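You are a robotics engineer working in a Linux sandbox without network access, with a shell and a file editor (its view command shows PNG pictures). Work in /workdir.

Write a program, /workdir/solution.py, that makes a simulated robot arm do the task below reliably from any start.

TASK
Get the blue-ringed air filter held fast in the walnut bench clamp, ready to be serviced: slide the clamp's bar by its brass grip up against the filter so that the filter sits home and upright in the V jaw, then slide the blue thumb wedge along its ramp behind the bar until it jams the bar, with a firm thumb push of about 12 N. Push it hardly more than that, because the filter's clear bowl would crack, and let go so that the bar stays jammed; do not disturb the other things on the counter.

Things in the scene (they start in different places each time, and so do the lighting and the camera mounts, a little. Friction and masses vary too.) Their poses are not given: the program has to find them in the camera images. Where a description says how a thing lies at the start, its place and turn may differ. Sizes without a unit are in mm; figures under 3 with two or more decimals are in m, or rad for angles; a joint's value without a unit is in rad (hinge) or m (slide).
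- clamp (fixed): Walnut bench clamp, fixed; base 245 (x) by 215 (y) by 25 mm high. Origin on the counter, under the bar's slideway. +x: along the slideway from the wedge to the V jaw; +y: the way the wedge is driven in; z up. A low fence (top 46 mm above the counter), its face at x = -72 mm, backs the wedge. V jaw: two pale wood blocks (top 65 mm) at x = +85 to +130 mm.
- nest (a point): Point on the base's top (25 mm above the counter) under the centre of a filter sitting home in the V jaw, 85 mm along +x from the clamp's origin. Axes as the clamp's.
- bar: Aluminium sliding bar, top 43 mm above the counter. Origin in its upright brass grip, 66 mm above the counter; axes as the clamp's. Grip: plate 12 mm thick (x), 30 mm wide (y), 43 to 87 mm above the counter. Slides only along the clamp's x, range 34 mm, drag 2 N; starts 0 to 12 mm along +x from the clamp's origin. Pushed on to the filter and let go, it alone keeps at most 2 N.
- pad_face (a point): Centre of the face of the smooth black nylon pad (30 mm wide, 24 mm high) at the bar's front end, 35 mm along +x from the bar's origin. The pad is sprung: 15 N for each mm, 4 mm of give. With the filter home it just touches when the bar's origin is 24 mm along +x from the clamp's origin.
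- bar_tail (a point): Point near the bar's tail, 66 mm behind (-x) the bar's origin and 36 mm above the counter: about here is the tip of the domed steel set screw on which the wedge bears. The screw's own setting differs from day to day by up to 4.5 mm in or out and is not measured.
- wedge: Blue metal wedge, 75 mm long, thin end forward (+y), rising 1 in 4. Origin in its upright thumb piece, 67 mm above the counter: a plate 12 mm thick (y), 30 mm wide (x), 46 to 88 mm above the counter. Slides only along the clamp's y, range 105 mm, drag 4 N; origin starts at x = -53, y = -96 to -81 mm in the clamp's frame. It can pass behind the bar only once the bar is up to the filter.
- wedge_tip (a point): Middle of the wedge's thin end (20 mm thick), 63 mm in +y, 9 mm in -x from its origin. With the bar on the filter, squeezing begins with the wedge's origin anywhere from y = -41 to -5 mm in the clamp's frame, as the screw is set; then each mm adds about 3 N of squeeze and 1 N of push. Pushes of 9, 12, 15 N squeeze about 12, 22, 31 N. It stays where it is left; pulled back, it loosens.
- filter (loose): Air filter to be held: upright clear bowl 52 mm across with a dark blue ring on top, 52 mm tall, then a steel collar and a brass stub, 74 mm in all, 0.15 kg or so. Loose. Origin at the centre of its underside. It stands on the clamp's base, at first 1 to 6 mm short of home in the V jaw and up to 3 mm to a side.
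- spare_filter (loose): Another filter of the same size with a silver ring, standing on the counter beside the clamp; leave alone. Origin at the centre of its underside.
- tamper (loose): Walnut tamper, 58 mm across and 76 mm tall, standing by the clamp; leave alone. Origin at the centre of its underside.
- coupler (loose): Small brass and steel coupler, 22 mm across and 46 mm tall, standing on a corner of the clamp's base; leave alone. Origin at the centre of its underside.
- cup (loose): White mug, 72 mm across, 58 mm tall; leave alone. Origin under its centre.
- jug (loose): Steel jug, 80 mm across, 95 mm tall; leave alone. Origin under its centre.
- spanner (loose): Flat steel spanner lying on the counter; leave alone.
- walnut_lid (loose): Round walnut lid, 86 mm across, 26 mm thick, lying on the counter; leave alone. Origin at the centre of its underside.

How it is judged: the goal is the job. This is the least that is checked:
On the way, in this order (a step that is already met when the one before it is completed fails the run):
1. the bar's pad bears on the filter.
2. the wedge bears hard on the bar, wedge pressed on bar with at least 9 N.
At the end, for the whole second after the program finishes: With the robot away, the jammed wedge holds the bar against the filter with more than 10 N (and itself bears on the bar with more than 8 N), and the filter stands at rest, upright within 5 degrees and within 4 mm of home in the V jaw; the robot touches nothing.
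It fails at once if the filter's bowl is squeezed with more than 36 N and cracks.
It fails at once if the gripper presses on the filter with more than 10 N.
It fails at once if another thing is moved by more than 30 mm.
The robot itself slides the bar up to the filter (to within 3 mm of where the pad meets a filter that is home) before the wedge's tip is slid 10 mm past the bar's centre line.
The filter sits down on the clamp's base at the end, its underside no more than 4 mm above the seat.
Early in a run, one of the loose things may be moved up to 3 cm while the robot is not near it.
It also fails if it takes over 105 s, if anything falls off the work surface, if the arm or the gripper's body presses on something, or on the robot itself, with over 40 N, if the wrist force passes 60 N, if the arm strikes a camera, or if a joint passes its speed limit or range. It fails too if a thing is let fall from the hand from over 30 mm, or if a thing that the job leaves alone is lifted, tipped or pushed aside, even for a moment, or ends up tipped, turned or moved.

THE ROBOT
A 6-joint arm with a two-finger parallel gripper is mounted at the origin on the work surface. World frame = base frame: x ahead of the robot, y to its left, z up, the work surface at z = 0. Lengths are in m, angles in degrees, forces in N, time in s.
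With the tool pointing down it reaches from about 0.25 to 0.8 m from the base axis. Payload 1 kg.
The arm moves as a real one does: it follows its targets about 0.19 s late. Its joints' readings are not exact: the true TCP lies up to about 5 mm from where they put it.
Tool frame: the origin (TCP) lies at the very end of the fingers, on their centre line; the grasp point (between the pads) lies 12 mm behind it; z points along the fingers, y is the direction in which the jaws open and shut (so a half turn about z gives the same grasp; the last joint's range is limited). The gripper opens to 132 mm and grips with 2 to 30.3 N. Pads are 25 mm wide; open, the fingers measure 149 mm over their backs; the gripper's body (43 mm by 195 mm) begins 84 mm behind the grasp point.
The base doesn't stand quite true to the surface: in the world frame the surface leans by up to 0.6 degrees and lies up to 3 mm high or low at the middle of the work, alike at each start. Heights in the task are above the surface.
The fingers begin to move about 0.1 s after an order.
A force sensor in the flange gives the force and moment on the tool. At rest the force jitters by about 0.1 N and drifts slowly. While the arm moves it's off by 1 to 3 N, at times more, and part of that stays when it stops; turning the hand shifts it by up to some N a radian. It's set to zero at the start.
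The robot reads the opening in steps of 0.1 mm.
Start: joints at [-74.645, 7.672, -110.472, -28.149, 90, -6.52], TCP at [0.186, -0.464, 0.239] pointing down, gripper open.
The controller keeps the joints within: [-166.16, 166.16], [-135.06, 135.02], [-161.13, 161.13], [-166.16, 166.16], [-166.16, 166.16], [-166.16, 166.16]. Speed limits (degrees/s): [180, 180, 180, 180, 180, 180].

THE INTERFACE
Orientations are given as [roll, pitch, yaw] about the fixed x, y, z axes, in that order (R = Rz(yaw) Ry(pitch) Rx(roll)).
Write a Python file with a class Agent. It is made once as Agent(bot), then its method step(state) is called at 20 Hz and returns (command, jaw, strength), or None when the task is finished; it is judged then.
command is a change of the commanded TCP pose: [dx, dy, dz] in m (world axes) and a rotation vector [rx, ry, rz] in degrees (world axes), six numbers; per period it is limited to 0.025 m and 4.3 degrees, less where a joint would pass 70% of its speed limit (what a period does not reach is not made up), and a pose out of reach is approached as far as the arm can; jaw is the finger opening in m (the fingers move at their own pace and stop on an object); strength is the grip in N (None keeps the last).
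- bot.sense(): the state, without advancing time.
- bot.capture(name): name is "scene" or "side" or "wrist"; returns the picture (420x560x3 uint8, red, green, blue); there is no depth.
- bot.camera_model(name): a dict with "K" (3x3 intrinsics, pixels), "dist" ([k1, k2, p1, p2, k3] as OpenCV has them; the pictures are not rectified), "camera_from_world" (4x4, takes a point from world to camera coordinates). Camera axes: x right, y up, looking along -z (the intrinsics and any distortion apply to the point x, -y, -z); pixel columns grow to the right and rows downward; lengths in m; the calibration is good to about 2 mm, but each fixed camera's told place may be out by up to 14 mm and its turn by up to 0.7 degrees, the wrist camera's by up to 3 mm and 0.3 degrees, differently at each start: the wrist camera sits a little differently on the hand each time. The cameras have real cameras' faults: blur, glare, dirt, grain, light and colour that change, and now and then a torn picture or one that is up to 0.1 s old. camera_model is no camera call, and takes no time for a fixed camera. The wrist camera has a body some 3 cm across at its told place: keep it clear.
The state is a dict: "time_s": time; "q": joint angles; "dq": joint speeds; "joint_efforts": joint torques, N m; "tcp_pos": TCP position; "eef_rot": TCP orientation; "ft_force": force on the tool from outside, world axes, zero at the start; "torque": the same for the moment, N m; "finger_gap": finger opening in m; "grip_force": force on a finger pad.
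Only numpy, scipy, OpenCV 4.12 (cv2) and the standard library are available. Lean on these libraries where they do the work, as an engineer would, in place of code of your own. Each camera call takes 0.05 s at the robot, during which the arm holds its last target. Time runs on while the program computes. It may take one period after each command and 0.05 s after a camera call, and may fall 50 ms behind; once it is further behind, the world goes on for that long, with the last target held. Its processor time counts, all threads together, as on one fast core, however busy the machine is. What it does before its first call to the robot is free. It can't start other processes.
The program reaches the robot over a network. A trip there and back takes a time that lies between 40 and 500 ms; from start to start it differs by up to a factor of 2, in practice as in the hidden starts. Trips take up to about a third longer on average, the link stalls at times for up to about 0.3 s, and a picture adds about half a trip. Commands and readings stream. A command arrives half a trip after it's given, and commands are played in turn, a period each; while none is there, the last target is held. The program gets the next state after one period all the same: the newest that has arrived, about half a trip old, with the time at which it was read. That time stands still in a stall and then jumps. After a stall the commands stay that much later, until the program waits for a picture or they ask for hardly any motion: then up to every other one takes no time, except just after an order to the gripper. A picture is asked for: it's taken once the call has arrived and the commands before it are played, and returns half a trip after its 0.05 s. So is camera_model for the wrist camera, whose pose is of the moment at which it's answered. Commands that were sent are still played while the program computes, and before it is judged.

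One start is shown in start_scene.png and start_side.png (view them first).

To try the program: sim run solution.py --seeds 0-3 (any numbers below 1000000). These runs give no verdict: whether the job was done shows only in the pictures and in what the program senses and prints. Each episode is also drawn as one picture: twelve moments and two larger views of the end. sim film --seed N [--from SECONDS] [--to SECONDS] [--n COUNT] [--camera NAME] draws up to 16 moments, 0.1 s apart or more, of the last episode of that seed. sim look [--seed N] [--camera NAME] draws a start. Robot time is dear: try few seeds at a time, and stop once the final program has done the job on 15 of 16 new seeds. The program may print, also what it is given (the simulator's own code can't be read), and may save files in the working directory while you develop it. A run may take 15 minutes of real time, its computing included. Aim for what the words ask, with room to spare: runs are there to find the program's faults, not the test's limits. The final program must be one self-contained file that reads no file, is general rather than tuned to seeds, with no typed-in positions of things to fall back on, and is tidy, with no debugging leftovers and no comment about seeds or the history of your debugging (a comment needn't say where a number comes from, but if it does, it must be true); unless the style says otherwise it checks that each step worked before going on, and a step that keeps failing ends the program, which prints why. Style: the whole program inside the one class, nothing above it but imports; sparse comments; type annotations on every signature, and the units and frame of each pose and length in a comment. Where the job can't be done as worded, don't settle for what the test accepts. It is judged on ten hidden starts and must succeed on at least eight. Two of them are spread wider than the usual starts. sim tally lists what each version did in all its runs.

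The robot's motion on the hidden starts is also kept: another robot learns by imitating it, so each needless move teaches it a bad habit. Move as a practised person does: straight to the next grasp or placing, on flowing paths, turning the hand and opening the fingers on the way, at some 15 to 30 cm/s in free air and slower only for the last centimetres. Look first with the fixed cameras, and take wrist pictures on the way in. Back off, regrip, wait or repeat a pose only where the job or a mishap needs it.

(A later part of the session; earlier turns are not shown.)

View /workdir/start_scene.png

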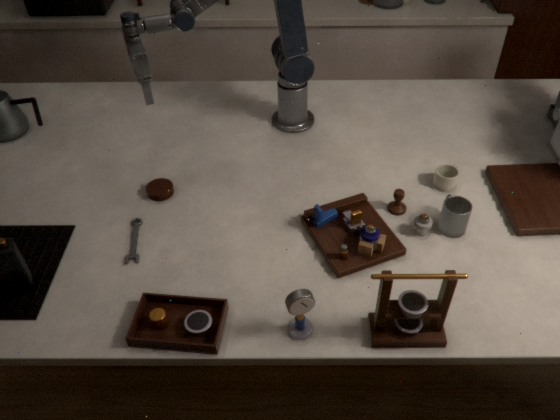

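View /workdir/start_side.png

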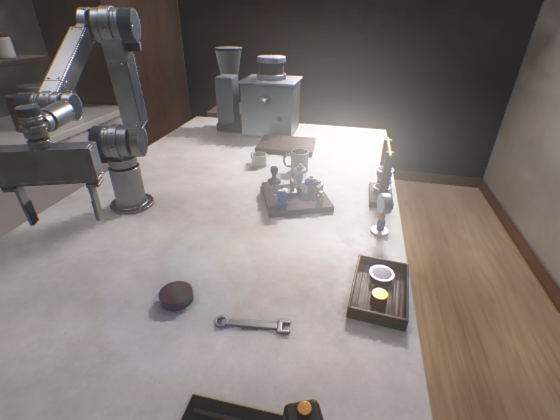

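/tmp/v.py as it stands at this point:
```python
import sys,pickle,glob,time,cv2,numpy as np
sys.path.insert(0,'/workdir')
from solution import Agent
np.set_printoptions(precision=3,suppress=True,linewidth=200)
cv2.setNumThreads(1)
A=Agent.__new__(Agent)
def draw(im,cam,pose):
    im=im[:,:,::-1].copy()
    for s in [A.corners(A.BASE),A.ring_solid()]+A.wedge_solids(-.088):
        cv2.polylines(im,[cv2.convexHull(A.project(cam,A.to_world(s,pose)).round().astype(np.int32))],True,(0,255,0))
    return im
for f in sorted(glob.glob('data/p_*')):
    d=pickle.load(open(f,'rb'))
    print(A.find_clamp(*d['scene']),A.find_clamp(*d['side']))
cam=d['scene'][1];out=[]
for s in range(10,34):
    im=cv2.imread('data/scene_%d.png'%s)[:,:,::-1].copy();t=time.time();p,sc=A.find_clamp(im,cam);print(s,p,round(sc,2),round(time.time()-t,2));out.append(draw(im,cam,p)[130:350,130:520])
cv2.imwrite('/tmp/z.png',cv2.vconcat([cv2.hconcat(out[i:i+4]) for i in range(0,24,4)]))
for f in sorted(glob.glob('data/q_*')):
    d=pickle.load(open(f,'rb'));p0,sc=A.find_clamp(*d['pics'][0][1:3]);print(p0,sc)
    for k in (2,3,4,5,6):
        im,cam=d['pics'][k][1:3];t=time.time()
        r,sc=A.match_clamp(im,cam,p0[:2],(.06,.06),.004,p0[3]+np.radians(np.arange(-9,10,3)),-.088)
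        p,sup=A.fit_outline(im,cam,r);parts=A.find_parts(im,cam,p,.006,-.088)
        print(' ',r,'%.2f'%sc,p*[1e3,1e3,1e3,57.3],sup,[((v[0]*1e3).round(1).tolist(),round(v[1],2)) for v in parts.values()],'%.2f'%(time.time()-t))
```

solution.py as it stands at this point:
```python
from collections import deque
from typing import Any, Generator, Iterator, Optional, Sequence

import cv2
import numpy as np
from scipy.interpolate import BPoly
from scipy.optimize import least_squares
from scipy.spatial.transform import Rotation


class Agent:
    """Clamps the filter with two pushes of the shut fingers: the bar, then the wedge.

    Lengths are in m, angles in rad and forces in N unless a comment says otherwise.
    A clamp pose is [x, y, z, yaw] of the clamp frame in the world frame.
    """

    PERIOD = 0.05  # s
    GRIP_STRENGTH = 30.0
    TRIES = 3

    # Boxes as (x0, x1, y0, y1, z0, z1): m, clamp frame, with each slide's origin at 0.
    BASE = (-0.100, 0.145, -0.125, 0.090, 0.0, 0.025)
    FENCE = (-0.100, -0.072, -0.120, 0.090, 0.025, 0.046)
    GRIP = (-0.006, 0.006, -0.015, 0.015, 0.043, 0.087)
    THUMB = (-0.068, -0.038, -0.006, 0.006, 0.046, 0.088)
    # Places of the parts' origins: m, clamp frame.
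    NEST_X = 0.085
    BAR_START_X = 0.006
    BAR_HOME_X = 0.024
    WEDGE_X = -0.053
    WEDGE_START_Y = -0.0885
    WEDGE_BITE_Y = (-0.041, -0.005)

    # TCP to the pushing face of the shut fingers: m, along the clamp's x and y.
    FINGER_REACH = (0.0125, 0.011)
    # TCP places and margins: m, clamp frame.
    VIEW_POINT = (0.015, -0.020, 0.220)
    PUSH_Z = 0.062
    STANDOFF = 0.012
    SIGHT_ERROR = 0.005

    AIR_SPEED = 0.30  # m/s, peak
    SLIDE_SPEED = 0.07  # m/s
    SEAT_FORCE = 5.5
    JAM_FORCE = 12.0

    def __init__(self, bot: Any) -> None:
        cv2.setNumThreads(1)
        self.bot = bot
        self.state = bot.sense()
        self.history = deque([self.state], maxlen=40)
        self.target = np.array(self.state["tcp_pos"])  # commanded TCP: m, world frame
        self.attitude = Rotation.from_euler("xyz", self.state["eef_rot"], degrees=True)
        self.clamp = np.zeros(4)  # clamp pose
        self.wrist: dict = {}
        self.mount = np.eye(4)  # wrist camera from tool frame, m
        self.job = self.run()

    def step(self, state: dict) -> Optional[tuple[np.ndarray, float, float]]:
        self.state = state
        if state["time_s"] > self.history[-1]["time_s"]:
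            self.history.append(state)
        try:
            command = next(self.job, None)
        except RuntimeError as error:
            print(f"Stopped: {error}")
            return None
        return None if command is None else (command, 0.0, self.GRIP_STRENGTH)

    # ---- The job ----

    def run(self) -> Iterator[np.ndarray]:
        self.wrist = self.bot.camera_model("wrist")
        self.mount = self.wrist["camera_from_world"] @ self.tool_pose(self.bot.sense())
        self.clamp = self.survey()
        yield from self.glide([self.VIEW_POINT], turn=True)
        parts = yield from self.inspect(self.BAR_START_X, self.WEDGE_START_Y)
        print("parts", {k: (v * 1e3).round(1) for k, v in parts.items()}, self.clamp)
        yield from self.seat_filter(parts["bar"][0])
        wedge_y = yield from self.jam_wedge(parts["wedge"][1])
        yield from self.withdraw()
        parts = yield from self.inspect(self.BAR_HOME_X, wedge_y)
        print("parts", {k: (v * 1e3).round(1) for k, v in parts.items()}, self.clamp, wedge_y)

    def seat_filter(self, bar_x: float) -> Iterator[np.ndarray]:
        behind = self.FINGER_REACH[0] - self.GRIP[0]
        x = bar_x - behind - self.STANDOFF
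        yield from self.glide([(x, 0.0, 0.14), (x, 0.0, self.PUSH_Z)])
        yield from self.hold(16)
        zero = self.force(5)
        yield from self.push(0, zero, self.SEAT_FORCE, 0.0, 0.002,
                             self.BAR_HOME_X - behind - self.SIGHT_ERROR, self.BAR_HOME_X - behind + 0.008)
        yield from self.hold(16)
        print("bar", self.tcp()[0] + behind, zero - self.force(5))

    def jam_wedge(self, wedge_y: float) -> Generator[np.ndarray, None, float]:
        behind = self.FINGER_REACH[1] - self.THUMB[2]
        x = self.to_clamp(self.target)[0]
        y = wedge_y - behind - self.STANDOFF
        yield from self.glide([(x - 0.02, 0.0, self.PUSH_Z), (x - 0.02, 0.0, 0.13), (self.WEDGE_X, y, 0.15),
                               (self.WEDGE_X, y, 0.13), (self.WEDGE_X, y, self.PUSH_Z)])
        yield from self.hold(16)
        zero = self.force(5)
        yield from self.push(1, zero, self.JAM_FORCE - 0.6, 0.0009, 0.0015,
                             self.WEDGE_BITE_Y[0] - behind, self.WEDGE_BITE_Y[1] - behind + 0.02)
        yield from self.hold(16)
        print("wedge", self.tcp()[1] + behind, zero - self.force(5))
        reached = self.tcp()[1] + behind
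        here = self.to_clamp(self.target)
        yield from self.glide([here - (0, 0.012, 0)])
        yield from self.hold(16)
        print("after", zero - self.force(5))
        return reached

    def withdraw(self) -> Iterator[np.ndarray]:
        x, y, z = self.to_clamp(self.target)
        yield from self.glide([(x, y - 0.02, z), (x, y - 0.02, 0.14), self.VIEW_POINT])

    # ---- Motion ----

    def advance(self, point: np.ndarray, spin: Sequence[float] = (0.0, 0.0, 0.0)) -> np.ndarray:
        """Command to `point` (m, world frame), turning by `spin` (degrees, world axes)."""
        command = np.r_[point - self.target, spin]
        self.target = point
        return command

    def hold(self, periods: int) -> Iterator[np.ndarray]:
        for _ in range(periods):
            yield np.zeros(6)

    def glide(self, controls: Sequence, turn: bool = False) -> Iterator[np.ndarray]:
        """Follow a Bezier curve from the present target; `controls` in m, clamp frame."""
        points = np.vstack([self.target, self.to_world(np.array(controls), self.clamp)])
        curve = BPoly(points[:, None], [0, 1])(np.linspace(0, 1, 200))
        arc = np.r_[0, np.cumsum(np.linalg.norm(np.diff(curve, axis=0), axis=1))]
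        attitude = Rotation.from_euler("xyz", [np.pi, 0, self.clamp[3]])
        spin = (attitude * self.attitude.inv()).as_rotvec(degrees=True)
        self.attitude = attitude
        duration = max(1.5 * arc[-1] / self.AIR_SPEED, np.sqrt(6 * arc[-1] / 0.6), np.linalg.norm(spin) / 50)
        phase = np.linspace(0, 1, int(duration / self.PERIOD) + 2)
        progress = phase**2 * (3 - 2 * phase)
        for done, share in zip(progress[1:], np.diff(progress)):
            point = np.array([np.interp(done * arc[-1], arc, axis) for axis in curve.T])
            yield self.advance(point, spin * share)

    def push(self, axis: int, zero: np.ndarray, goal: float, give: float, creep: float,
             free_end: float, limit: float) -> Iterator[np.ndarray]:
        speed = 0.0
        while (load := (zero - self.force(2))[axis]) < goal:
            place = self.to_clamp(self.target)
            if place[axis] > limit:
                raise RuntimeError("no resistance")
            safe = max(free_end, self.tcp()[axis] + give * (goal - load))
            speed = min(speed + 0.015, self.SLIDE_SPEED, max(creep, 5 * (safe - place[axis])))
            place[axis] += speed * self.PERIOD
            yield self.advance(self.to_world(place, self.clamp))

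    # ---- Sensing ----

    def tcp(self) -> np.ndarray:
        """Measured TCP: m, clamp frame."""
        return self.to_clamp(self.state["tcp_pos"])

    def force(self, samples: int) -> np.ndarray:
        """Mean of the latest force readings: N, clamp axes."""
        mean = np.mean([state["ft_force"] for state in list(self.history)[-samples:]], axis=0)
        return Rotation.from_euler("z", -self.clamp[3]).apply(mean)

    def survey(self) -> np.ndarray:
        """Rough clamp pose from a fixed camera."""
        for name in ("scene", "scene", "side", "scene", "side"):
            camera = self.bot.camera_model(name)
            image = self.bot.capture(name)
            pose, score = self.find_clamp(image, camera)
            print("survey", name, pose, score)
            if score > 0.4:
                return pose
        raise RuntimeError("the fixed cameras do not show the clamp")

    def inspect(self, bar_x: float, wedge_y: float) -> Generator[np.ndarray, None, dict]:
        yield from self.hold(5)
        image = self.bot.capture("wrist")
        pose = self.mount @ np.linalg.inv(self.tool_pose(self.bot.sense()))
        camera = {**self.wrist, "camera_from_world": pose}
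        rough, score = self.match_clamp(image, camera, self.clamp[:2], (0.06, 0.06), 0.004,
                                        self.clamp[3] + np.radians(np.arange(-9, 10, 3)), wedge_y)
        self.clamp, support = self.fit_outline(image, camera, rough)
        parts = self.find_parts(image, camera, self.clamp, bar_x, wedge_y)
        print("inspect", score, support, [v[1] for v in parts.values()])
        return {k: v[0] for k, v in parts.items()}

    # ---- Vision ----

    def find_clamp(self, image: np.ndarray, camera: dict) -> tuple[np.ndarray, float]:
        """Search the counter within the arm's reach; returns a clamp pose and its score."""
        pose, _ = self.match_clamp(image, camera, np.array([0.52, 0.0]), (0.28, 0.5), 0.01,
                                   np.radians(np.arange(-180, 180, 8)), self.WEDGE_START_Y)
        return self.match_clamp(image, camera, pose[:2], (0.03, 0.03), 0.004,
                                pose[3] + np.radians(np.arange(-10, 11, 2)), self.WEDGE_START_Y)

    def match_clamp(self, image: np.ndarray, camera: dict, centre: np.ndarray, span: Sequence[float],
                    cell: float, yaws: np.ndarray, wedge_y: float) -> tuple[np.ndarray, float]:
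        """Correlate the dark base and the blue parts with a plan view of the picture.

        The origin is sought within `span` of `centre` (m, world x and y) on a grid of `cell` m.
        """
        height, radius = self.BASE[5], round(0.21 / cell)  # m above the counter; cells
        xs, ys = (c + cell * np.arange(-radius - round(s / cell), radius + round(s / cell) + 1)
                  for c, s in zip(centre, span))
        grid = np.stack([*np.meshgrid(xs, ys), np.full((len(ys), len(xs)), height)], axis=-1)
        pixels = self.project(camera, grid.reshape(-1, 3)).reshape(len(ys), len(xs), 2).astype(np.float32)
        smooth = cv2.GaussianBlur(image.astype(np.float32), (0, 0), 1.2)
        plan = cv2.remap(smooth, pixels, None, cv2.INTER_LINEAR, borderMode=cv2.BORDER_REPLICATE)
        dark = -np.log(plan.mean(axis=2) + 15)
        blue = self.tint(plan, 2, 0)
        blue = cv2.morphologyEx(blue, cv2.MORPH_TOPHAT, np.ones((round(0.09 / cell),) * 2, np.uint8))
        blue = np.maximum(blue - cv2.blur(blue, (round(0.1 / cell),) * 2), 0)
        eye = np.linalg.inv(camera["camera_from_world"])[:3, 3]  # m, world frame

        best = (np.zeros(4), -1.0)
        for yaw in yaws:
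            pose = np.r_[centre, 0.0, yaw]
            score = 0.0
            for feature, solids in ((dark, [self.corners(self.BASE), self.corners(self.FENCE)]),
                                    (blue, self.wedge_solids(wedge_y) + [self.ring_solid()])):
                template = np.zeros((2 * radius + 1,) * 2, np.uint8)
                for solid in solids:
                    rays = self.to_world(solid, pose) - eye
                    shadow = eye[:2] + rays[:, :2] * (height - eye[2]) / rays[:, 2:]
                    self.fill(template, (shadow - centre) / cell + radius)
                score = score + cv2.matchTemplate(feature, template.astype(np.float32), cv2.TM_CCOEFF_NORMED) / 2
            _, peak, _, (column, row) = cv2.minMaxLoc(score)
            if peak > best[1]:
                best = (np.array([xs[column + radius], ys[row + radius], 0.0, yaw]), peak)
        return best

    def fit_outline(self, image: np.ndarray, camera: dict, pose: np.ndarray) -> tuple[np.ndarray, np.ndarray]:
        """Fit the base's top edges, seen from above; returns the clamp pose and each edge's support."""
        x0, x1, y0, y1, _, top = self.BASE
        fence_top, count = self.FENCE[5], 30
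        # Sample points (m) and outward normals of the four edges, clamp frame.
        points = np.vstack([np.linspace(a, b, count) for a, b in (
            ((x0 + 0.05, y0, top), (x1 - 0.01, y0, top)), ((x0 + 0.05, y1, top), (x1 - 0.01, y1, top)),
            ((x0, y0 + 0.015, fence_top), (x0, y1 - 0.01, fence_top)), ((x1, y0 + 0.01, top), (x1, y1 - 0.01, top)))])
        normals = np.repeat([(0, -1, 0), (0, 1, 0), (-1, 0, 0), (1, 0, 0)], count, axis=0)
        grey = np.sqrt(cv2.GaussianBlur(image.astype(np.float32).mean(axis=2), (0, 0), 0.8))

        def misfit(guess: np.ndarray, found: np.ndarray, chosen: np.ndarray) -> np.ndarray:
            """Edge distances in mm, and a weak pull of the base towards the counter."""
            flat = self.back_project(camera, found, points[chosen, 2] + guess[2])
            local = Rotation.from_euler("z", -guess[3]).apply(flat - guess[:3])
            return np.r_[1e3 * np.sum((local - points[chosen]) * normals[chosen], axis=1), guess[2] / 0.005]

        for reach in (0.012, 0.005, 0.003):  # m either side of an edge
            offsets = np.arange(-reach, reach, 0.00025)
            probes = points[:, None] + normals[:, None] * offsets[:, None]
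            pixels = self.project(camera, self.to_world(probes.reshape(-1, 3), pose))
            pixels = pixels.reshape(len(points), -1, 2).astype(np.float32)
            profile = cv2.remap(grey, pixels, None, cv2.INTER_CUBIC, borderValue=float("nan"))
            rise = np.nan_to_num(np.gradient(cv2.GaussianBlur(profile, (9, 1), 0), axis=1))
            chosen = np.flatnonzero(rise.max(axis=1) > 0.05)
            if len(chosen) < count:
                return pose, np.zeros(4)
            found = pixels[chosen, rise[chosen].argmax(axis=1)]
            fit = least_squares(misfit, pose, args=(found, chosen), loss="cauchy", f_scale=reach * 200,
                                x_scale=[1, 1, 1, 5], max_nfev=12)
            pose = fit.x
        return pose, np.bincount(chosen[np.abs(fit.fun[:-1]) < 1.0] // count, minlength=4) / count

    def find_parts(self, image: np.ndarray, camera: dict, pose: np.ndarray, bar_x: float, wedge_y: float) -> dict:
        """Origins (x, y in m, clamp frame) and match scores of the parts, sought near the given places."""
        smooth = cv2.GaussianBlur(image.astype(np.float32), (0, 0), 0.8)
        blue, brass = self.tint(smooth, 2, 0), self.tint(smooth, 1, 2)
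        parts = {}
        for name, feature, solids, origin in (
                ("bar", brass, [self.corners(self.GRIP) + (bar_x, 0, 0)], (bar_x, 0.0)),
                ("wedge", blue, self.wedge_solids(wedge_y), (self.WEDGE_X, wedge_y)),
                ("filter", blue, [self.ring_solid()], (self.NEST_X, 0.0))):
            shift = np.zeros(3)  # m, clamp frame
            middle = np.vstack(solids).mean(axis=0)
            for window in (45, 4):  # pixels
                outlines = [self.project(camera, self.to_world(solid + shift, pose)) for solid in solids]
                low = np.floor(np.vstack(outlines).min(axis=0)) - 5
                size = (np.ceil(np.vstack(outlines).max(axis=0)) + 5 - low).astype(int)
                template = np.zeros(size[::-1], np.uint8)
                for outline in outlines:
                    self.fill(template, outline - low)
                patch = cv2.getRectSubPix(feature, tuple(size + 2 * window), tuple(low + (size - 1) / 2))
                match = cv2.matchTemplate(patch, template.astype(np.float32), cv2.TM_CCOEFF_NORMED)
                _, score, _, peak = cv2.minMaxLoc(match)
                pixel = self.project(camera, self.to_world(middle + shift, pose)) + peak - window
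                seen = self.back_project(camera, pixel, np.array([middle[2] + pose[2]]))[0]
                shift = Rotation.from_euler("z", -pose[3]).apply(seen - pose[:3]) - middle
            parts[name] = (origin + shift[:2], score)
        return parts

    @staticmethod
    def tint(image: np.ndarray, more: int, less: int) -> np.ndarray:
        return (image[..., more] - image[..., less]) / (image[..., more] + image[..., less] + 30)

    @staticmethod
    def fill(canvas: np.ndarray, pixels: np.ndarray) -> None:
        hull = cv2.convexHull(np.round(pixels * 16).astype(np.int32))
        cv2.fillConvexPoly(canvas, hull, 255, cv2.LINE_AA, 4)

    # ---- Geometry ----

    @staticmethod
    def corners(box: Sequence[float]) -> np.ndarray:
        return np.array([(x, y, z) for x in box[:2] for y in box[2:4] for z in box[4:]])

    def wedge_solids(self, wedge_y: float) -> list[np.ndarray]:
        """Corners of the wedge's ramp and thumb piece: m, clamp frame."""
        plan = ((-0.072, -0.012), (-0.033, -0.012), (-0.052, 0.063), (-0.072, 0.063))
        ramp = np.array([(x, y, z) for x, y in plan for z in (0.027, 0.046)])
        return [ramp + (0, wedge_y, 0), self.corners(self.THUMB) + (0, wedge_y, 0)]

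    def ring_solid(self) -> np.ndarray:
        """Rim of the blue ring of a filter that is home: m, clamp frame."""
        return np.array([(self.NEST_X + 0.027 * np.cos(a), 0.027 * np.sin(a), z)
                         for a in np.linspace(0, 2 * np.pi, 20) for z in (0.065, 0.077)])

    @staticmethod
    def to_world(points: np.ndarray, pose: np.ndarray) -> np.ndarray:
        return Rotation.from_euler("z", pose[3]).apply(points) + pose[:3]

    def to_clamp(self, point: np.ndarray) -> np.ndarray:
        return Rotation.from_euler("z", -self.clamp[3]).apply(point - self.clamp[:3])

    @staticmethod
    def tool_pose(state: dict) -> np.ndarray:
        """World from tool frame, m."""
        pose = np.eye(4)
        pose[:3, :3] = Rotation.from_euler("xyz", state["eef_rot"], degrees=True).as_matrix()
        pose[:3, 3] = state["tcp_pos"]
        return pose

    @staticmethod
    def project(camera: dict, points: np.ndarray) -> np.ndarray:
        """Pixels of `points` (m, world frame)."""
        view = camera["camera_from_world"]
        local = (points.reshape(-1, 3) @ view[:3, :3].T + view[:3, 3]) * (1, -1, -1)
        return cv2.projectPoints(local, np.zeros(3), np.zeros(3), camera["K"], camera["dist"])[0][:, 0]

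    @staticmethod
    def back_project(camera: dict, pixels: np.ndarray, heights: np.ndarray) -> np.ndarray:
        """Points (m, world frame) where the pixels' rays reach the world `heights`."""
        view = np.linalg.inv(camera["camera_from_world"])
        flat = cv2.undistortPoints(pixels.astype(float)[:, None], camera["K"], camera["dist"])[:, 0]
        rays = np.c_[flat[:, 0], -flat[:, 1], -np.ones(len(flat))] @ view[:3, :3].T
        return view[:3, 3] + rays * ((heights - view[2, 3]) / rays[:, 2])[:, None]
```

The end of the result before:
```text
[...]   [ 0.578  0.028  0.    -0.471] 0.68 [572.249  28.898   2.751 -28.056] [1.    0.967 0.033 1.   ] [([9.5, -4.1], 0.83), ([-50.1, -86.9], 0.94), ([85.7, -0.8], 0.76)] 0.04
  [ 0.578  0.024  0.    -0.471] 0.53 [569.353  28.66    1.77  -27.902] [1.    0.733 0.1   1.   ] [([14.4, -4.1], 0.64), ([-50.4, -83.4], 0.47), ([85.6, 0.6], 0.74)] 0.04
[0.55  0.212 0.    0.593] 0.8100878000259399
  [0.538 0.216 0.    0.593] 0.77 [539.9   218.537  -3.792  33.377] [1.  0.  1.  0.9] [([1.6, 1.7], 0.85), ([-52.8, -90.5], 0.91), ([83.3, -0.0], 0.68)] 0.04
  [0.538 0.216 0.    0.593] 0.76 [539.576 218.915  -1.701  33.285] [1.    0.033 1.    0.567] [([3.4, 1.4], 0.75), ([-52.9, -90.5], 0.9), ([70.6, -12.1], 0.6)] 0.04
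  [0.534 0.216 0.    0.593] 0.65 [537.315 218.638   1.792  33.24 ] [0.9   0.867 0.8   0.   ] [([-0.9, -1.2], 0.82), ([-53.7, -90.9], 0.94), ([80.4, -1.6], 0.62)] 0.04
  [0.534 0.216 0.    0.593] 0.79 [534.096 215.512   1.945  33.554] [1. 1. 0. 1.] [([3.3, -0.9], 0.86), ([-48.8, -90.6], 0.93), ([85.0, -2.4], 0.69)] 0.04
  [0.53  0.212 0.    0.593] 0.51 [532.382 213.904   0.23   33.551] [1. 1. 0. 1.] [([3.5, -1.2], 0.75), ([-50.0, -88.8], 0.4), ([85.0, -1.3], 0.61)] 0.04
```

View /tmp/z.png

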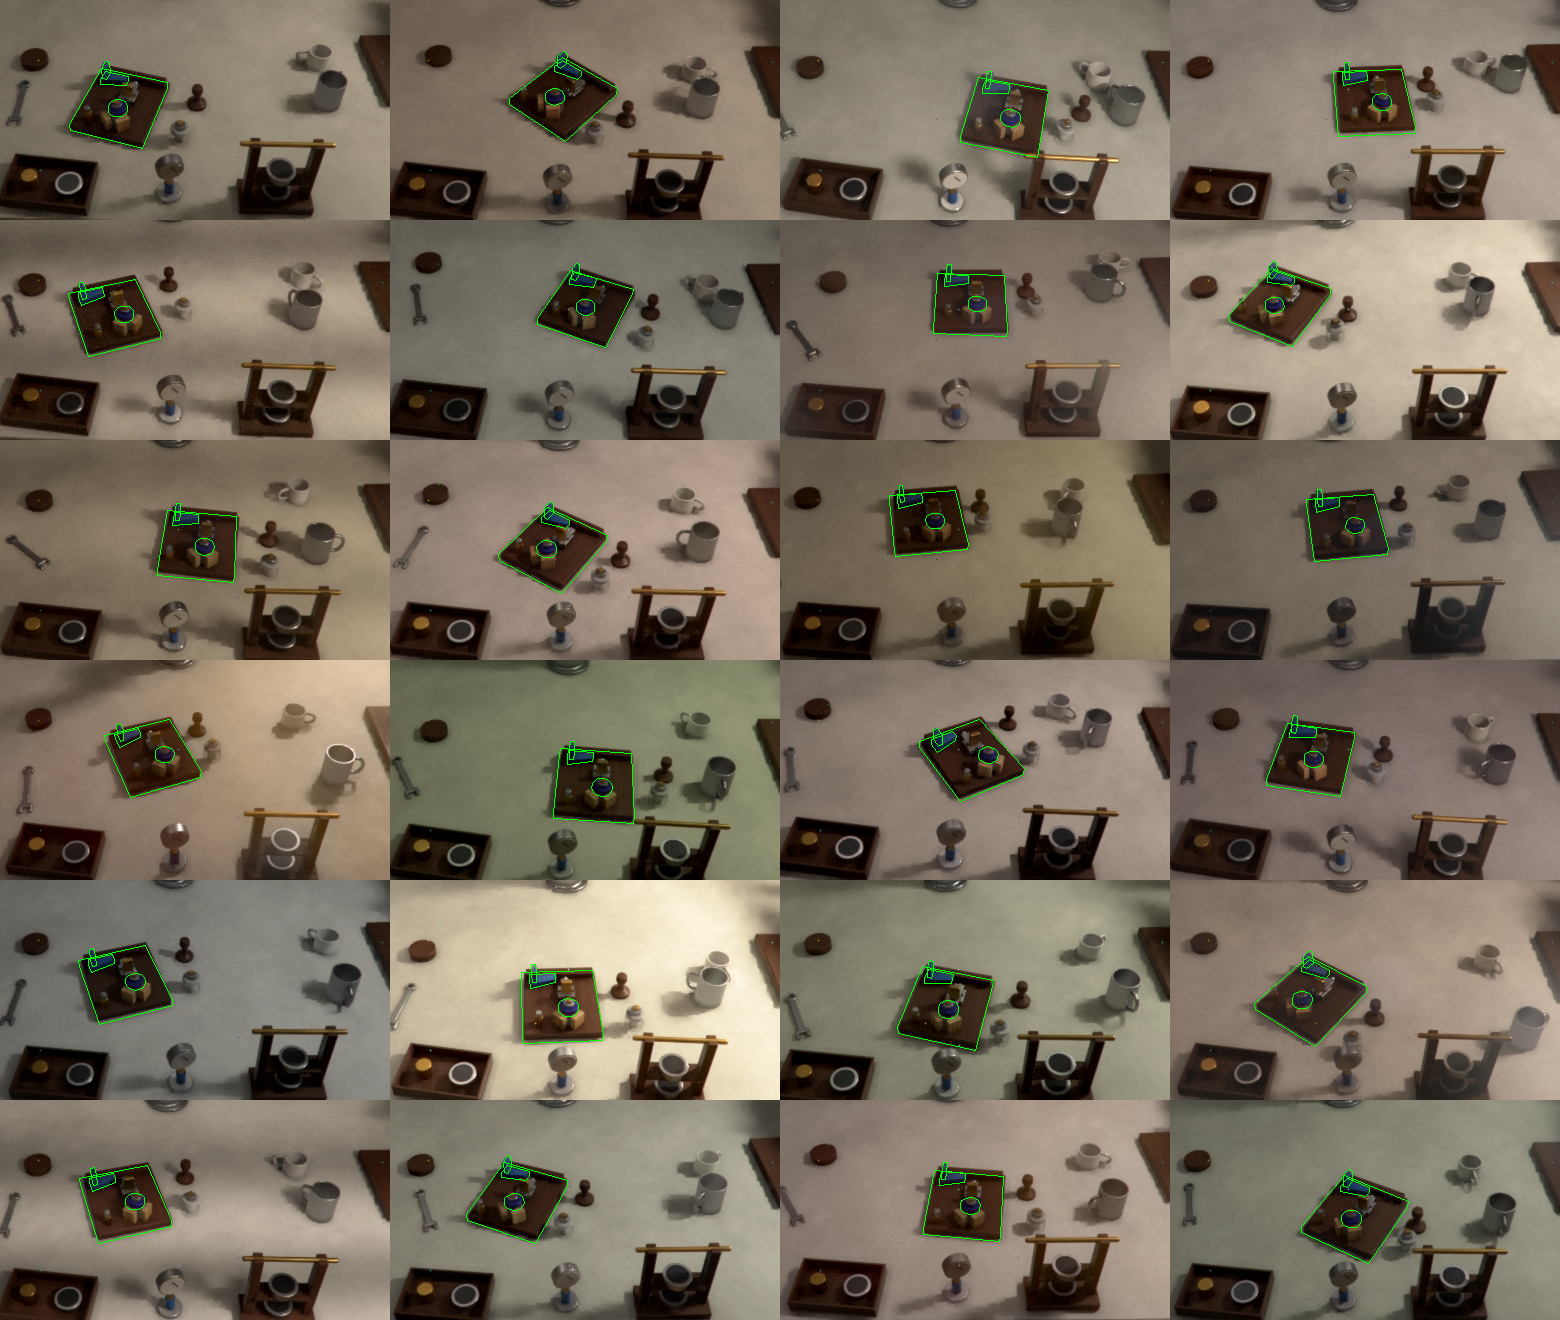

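```bash
cd /workdir; cat > /tmp/e.py <<'E'
import sys,pickle,glob,time,cv2,numpy as np
sys.path.insert(0,'/workdir')
from solution import Agent
np.set_printoptions(precision=1,suppress=True,linewidth=200)
A=Agent.__new__(Agent);out=[]
for f in sorted(glob.glob('data/q_*')):
    d=pickle.load(open(f,'rb'));p0,sc=A.find_clamp(*d['pics'][0][1:3]);print(f)
    for k in (2,3,4,5,6):
        im,cam=d['pics'][k][1:3]
        r,sc=A.match_clamp(im,cam,p0[:2],(.06,.06),.004,p0[3]+np.radians(np.arange(-9,10,3)),-.088)
        p,sup=A.fit_outline(im,cam,r)
        if k==2: P=p.copy();P[2]=0
        g=np.sqrt(im.astype(np.float32).mean(2));res=[]
        for a,b,n in (((-.05,-.125,.025),(.135,-.125,.025),(0,-1,0)),((-.05,.09,.025),(.135,.09,.025),(0,1,0)),((-.1,-.11,.046),(-.1,.08,.046),(-1,0,0)),((.145,-.11,.025),(.145,.08,.025),(1,0,0))):
            off=np.arange(-.012,.012,.0002);pr=np.linspace(a,b,30)[:,None]+off[:,None]*np.array(n)
            px=A.project(cam,A.to_world(pr.reshape(-1,3),P)).reshape(30,-1,2).astype(np.float32)
            pf=np.gradient(cv2.remap(g,px,None,cv2.INTER_CUBIC,borderValue=float('nan')),axis=1);ok=~np.isnan(pf).any(1)
            res.append(np.median(off[pf[ok].argmax(1)])*1e3 if ok.sum()>5 else np.nan)
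        print(k,np.array(res),'dW %.1f dL %.1f'%(res[0]+res[1],res[2]+res[3]),'cam',(np.linalg.inv(cam['camera_from_world'])[:3,3]-P[:3])@cv2.Rodrigues(np.array([0,0,P[3]]))[0]*1e3)
        if k in(2,5):
            v=cv2.resize(im[:,:,::-1],None,fx=3,fy=3,interpolation=cv2.INTER_CUBIC)
            for s in [A.corners(A.BASE)[1::2],A.corners(A.FENCE)[1::2],A.ring_solid(),A.corners(A.GRIP)+(.006,0,0)]+A.wedge_solids(-.088):
                cv2.polylines(v,[cv2.convexHull((A.project(cam,A.to_world(s,p))*3+1).round().astype(np.int32))],True,(0,255,0))
            out.append(v[30:950,200:1250])
cv2.imwrite('/tmp/z.png',cv2.hconcat(out[2:4]))
E
python3 /tmp/e.py
```

View /tmp/z.png

```text
data/q_-0.081.pkl
2 [-0.6  1.4 -1.2 -2. ] dW 0.8 dL -3.2 cam [-10.1 -61.6 376.2]
3 [ nan  1.9 -0.8 -1.6] dW nan dL -2.4 cam [-40.  -63.  296.3]
4 [ 2.6 -1.2  0.7  nan] dW 1.4 dL nan cam [ 41.    8.3 296. ]
5 [ 3.6 -2.4  0.  -3.8] dW 1.2 dL -3.8 cam [ 91.   10.3 376.1]
6 [ 3.1 -3.3  nan -6.2] dW -0.2 dL nan cam [154.5 -66.8 296.3]
data/q_0.035.pkl
2 [-0.2  2.1 -0.6 -1.3] dW 1.9 dL -1.9 cam [-34.7 -83.7 376.2]
3 [-0.4  2.9  1.6  nan] dW 2.5 dL nan cam [-64.7 -84.3 296.3]
4 [2.  0.  1.5 nan] dW 2.0 dL nan cam [ 18.  -15.1 296.1]
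5 [ 2.8 -0.6  0.9  nan] dW 2.2 dL nan cam [ 68.  -14.1 376.1]
6 [ 3.4 -1.7 -7.6 -7.1] dW 1.7 dL -14.7 cam [129.4 -92.8 295.7]
data/q_0.207.pkl
2 [-0.2  0.9 -1.2 -1.7] dW 0.7 dL -2.9 cam [ -1.5 -93.9 376.2]
3 [-0.5  1.6 -0.6 -1.8] dW 1.1 dL -2.4 cam [-31.5 -94.6 296.3]
4 [-0.6  2.2  3.1  nan] dW 1.6 dL nan cam [ 51.2 -25.4 296.1]
5 [ 0.   1.6  2.9 -6.4] dW 1.6 dL -3.5 cam [101.1 -24.3 376.1]
6 [-0.2  0.7  nan -8.8] dW 0.5 dL nan cam [ 163.  -102.8  296.3]
```

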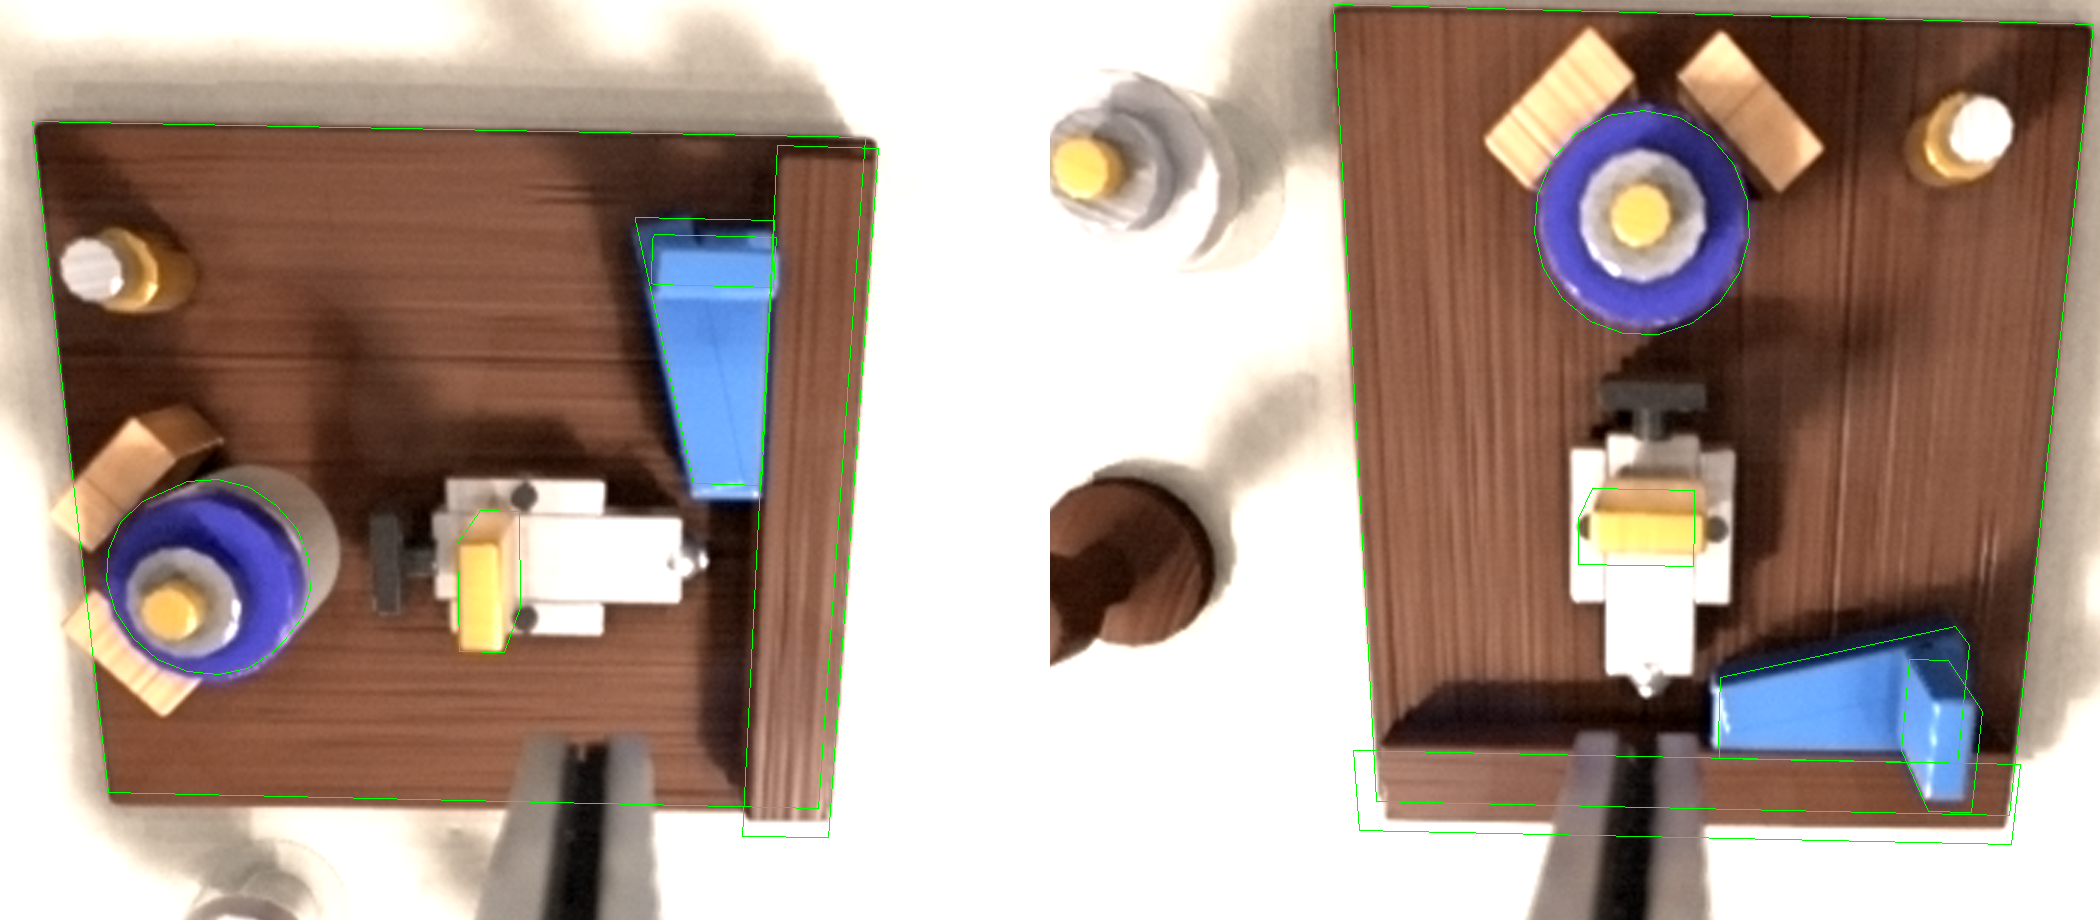

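```bash
cd /workdir; sed -i 's/FENCE = (-0.100, -0.072, -0.120, 0.090/FENCE = (-0.096, -0.072, -0.120, 0.085/; s/((x0, y0 + 0.015, fence_top), (x0, y1 - 0.01, fence_top))/((back, y0 + 0.015, fence_top), (back, y1 - 0.015, fence_top))/; s/fence_top, count = self.FENCE\[5\], 30/back, fence_top, count = self.FENCE[0], self.FENCE[5], 30/' solution.py; python3 /tmp/v.py | tail -18
cat > /tmp/e2.py <<'E'
import sys,pickle,glob,time,cv2,numpy as np
sys.path.insert(0,'/workdir')
from solution import Agent
A=Agent.__new__(Agent);out=[]
for f in sorted(glob.glob('data/q_*')):
    d=pickle.load(open(f,'rb'));p0,sc=A.find_clamp(*d['pics'][0][1:3])
    im,cam=d['pics'][5][1:3]
    r,sc=A.match_clamp(im,cam,p0[:2],(.06,.06),.004,p0[3]+np.radians(np.arange(-9,10,3)),-.088)
    p,sup=A.fit_outline(im,cam,r)
    row=[]
    for z,x0,x1 in ((.045,-110,60),(.077,-20,140)):
        xs=np.arange(x0,x1,.2)/1e3;ys=np.arange(40,-50,-.2)/1e3
        X,Y=np.meshgrid(xs,ys);uv=A.project(cam,A.to_world(np.c_[X.ravel(),Y.ravel(),np.full(X.size,z)],p)).reshape(*X.shape,2).astype(np.float32)
        v=cv2.remap(im[:,:,::-1].copy(),uv,None,cv2.INTER_CUBIC)
        v[200]=(0,255,0)
        for x in (-96,-72,0,85): 
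            if x0<x<x1: v[:,(x-x0)*5]=(0,255,0)
        row.append(v)
    out.append(cv2.hconcat(row))
cv2.imwrite('/tmp/z.png',cv2.vconcat(out))
E
python3 /tmp/e2.py
```

View /tmp/z.png

```text
[ 0.616 -0.08   0.    -0.384] 0.7780032157897949
  [ 0.616 -0.1    0.    -0.384] 0.78 [615.451 -94.779   0.925 -22.663] [1.    0.8   1.    0.867] [([10.1, 1.9], 0.86), ([-50.4, -89.5], 0.93), ([85.8, -0.8], 0.7)] 0.04
  [ 0.616 -0.1    0.    -0.384] 0.72 [615.437 -94.068   1.4   -22.728] [0.367 0.6   1.    0.733] [([11.1, -0.4], 0.78), ([-49.8, -89.6], 0.93), ([84.9, -1.3], 0.62)] 0.04
  [ 0.616 -0.1    0.    -0.384] 0.59 [613.422 -96.629   1.733 -22.833] [0.867 0.767 0.8   0.   ] [([8.5, -1.1], 0.79), ([-51.4, -89.9], 0.94), ([107.9, 23.2], 0.33)] 0.04
  [ 0.612 -0.1    0.    -0.384] 0.78 [612.893 -97.932   0.665 -22.861] [1.    0.833 0.733 0.967] [([9.6, -1.5], 0.82), ([-50.9, -89.7], 0.94), ([85.0, 0.0], 0.71)] 0.03
  [ 0.608 -0.1    0.    -0.384] 0.56 [610.358 -97.037  -0.505 -22.825] [1.    0.533 0.    0.967] [([8.4, -0.1], 0.85), ([-49.9, -93.4], 0.43), ([85.0, -0.0], 0.53)] 0.04
[ 0.546  0.036  0.    -0.524] 0.831021249294281
  [ 0.578  0.028  0.    -0.471] 0.74 [574.851  29.936   3.004 -27.937] [1.    0.533 1.    0.8  ] [([10.3, 1.8], 0.72), ([-48.9, -85.5], 0.91), ([85.8, 0.0], 0.7)] 0.04
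  [ 0.578  0.028  0.    -0.471] 0.59 [572.884  31.338   2.716 -27.87 ] [0.933 0.733 1.    0.067] [([12.6, 0.8], 0.77), ([-48.0, -85.5], 0.91), ([73.3, -9.6], 0.58)] 0.04
  [ 0.578  0.024  0.    -0.524] 0.60 [572.465  29.392   2.147 -27.627] [0.733 0.733 0.833 0.   ] [([8.4, -3.6], 0.87), ([-50.9, -86.5], 0.95), ([87.8, -1.1], 0.71)] 0.04
  [ 0.574  0.028  0.    -0.471] 0.68 [572.441  28.683   1.928 -27.884] [0.967 0.967 0.767 1.   ] [([9.5, -4.1], 0.82), ([-51.1, -86.9], 0.94), ([85.7, -0.8], 0.76)] 0.03
  [ 0.578  0.024  0.    -0.471] 0.54 [569.453  28.688   1.549 -27.983] [1.    0.733 0.167 1.   ] [([13.7, -4.1], 0.64), ([-50.4, -83.4], 0.47), ([85.6, 0.6], 0.75)] 0.04
[0.55  0.212 0.    0.593] 0.8121707439422607
  [0.538 0.216 0.    0.593] 0.77 [537.798 217.317   1.143  33.535] [1.    0.733 1.    0.9  ] [([3.4, -0.1], 0.84), ([-49.5, -90.4], 0.92), ([84.9, -1.8], 0.69)] 0.03
  [0.538 0.216 0.    0.593] 0.76 [537.113 217.428   1.752  33.404] [1.    0.633 1.    0.7  ] [([6.0, -0.0], 0.75), ([-49.7, -90.4], 0.92), ([84.1, -2.1], 0.62)] 0.03
  [0.534 0.216 0.    0.593] 0.65 [533.904 216.444   1.751  33.249] [0.933 0.9   0.767 0.   ] [([2.8, -1.2], 0.82), ([-49.1, -90.5], 0.94), ([84.0, -1.7], 0.62)] 0.04
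  [0.534 0.216 0.    0.593] 0.79 [534.137 215.633   1.685  33.488] [1.  1.  0.6 1. ] [([3.3, -0.9], 0.85), ([-48.8, -90.6], 0.93), ([85.0, -2.4], 0.69)] 0.03
  [0.53  0.212 0.    0.593] 0.51 [532.382 213.904   0.23   33.551] [1. 1. 0. 1.] [([3.5, -1.2], 0.75), ([-50.0, -88.8], 0.4), ([85.0, -1.3], 0.61)] 0.04
```

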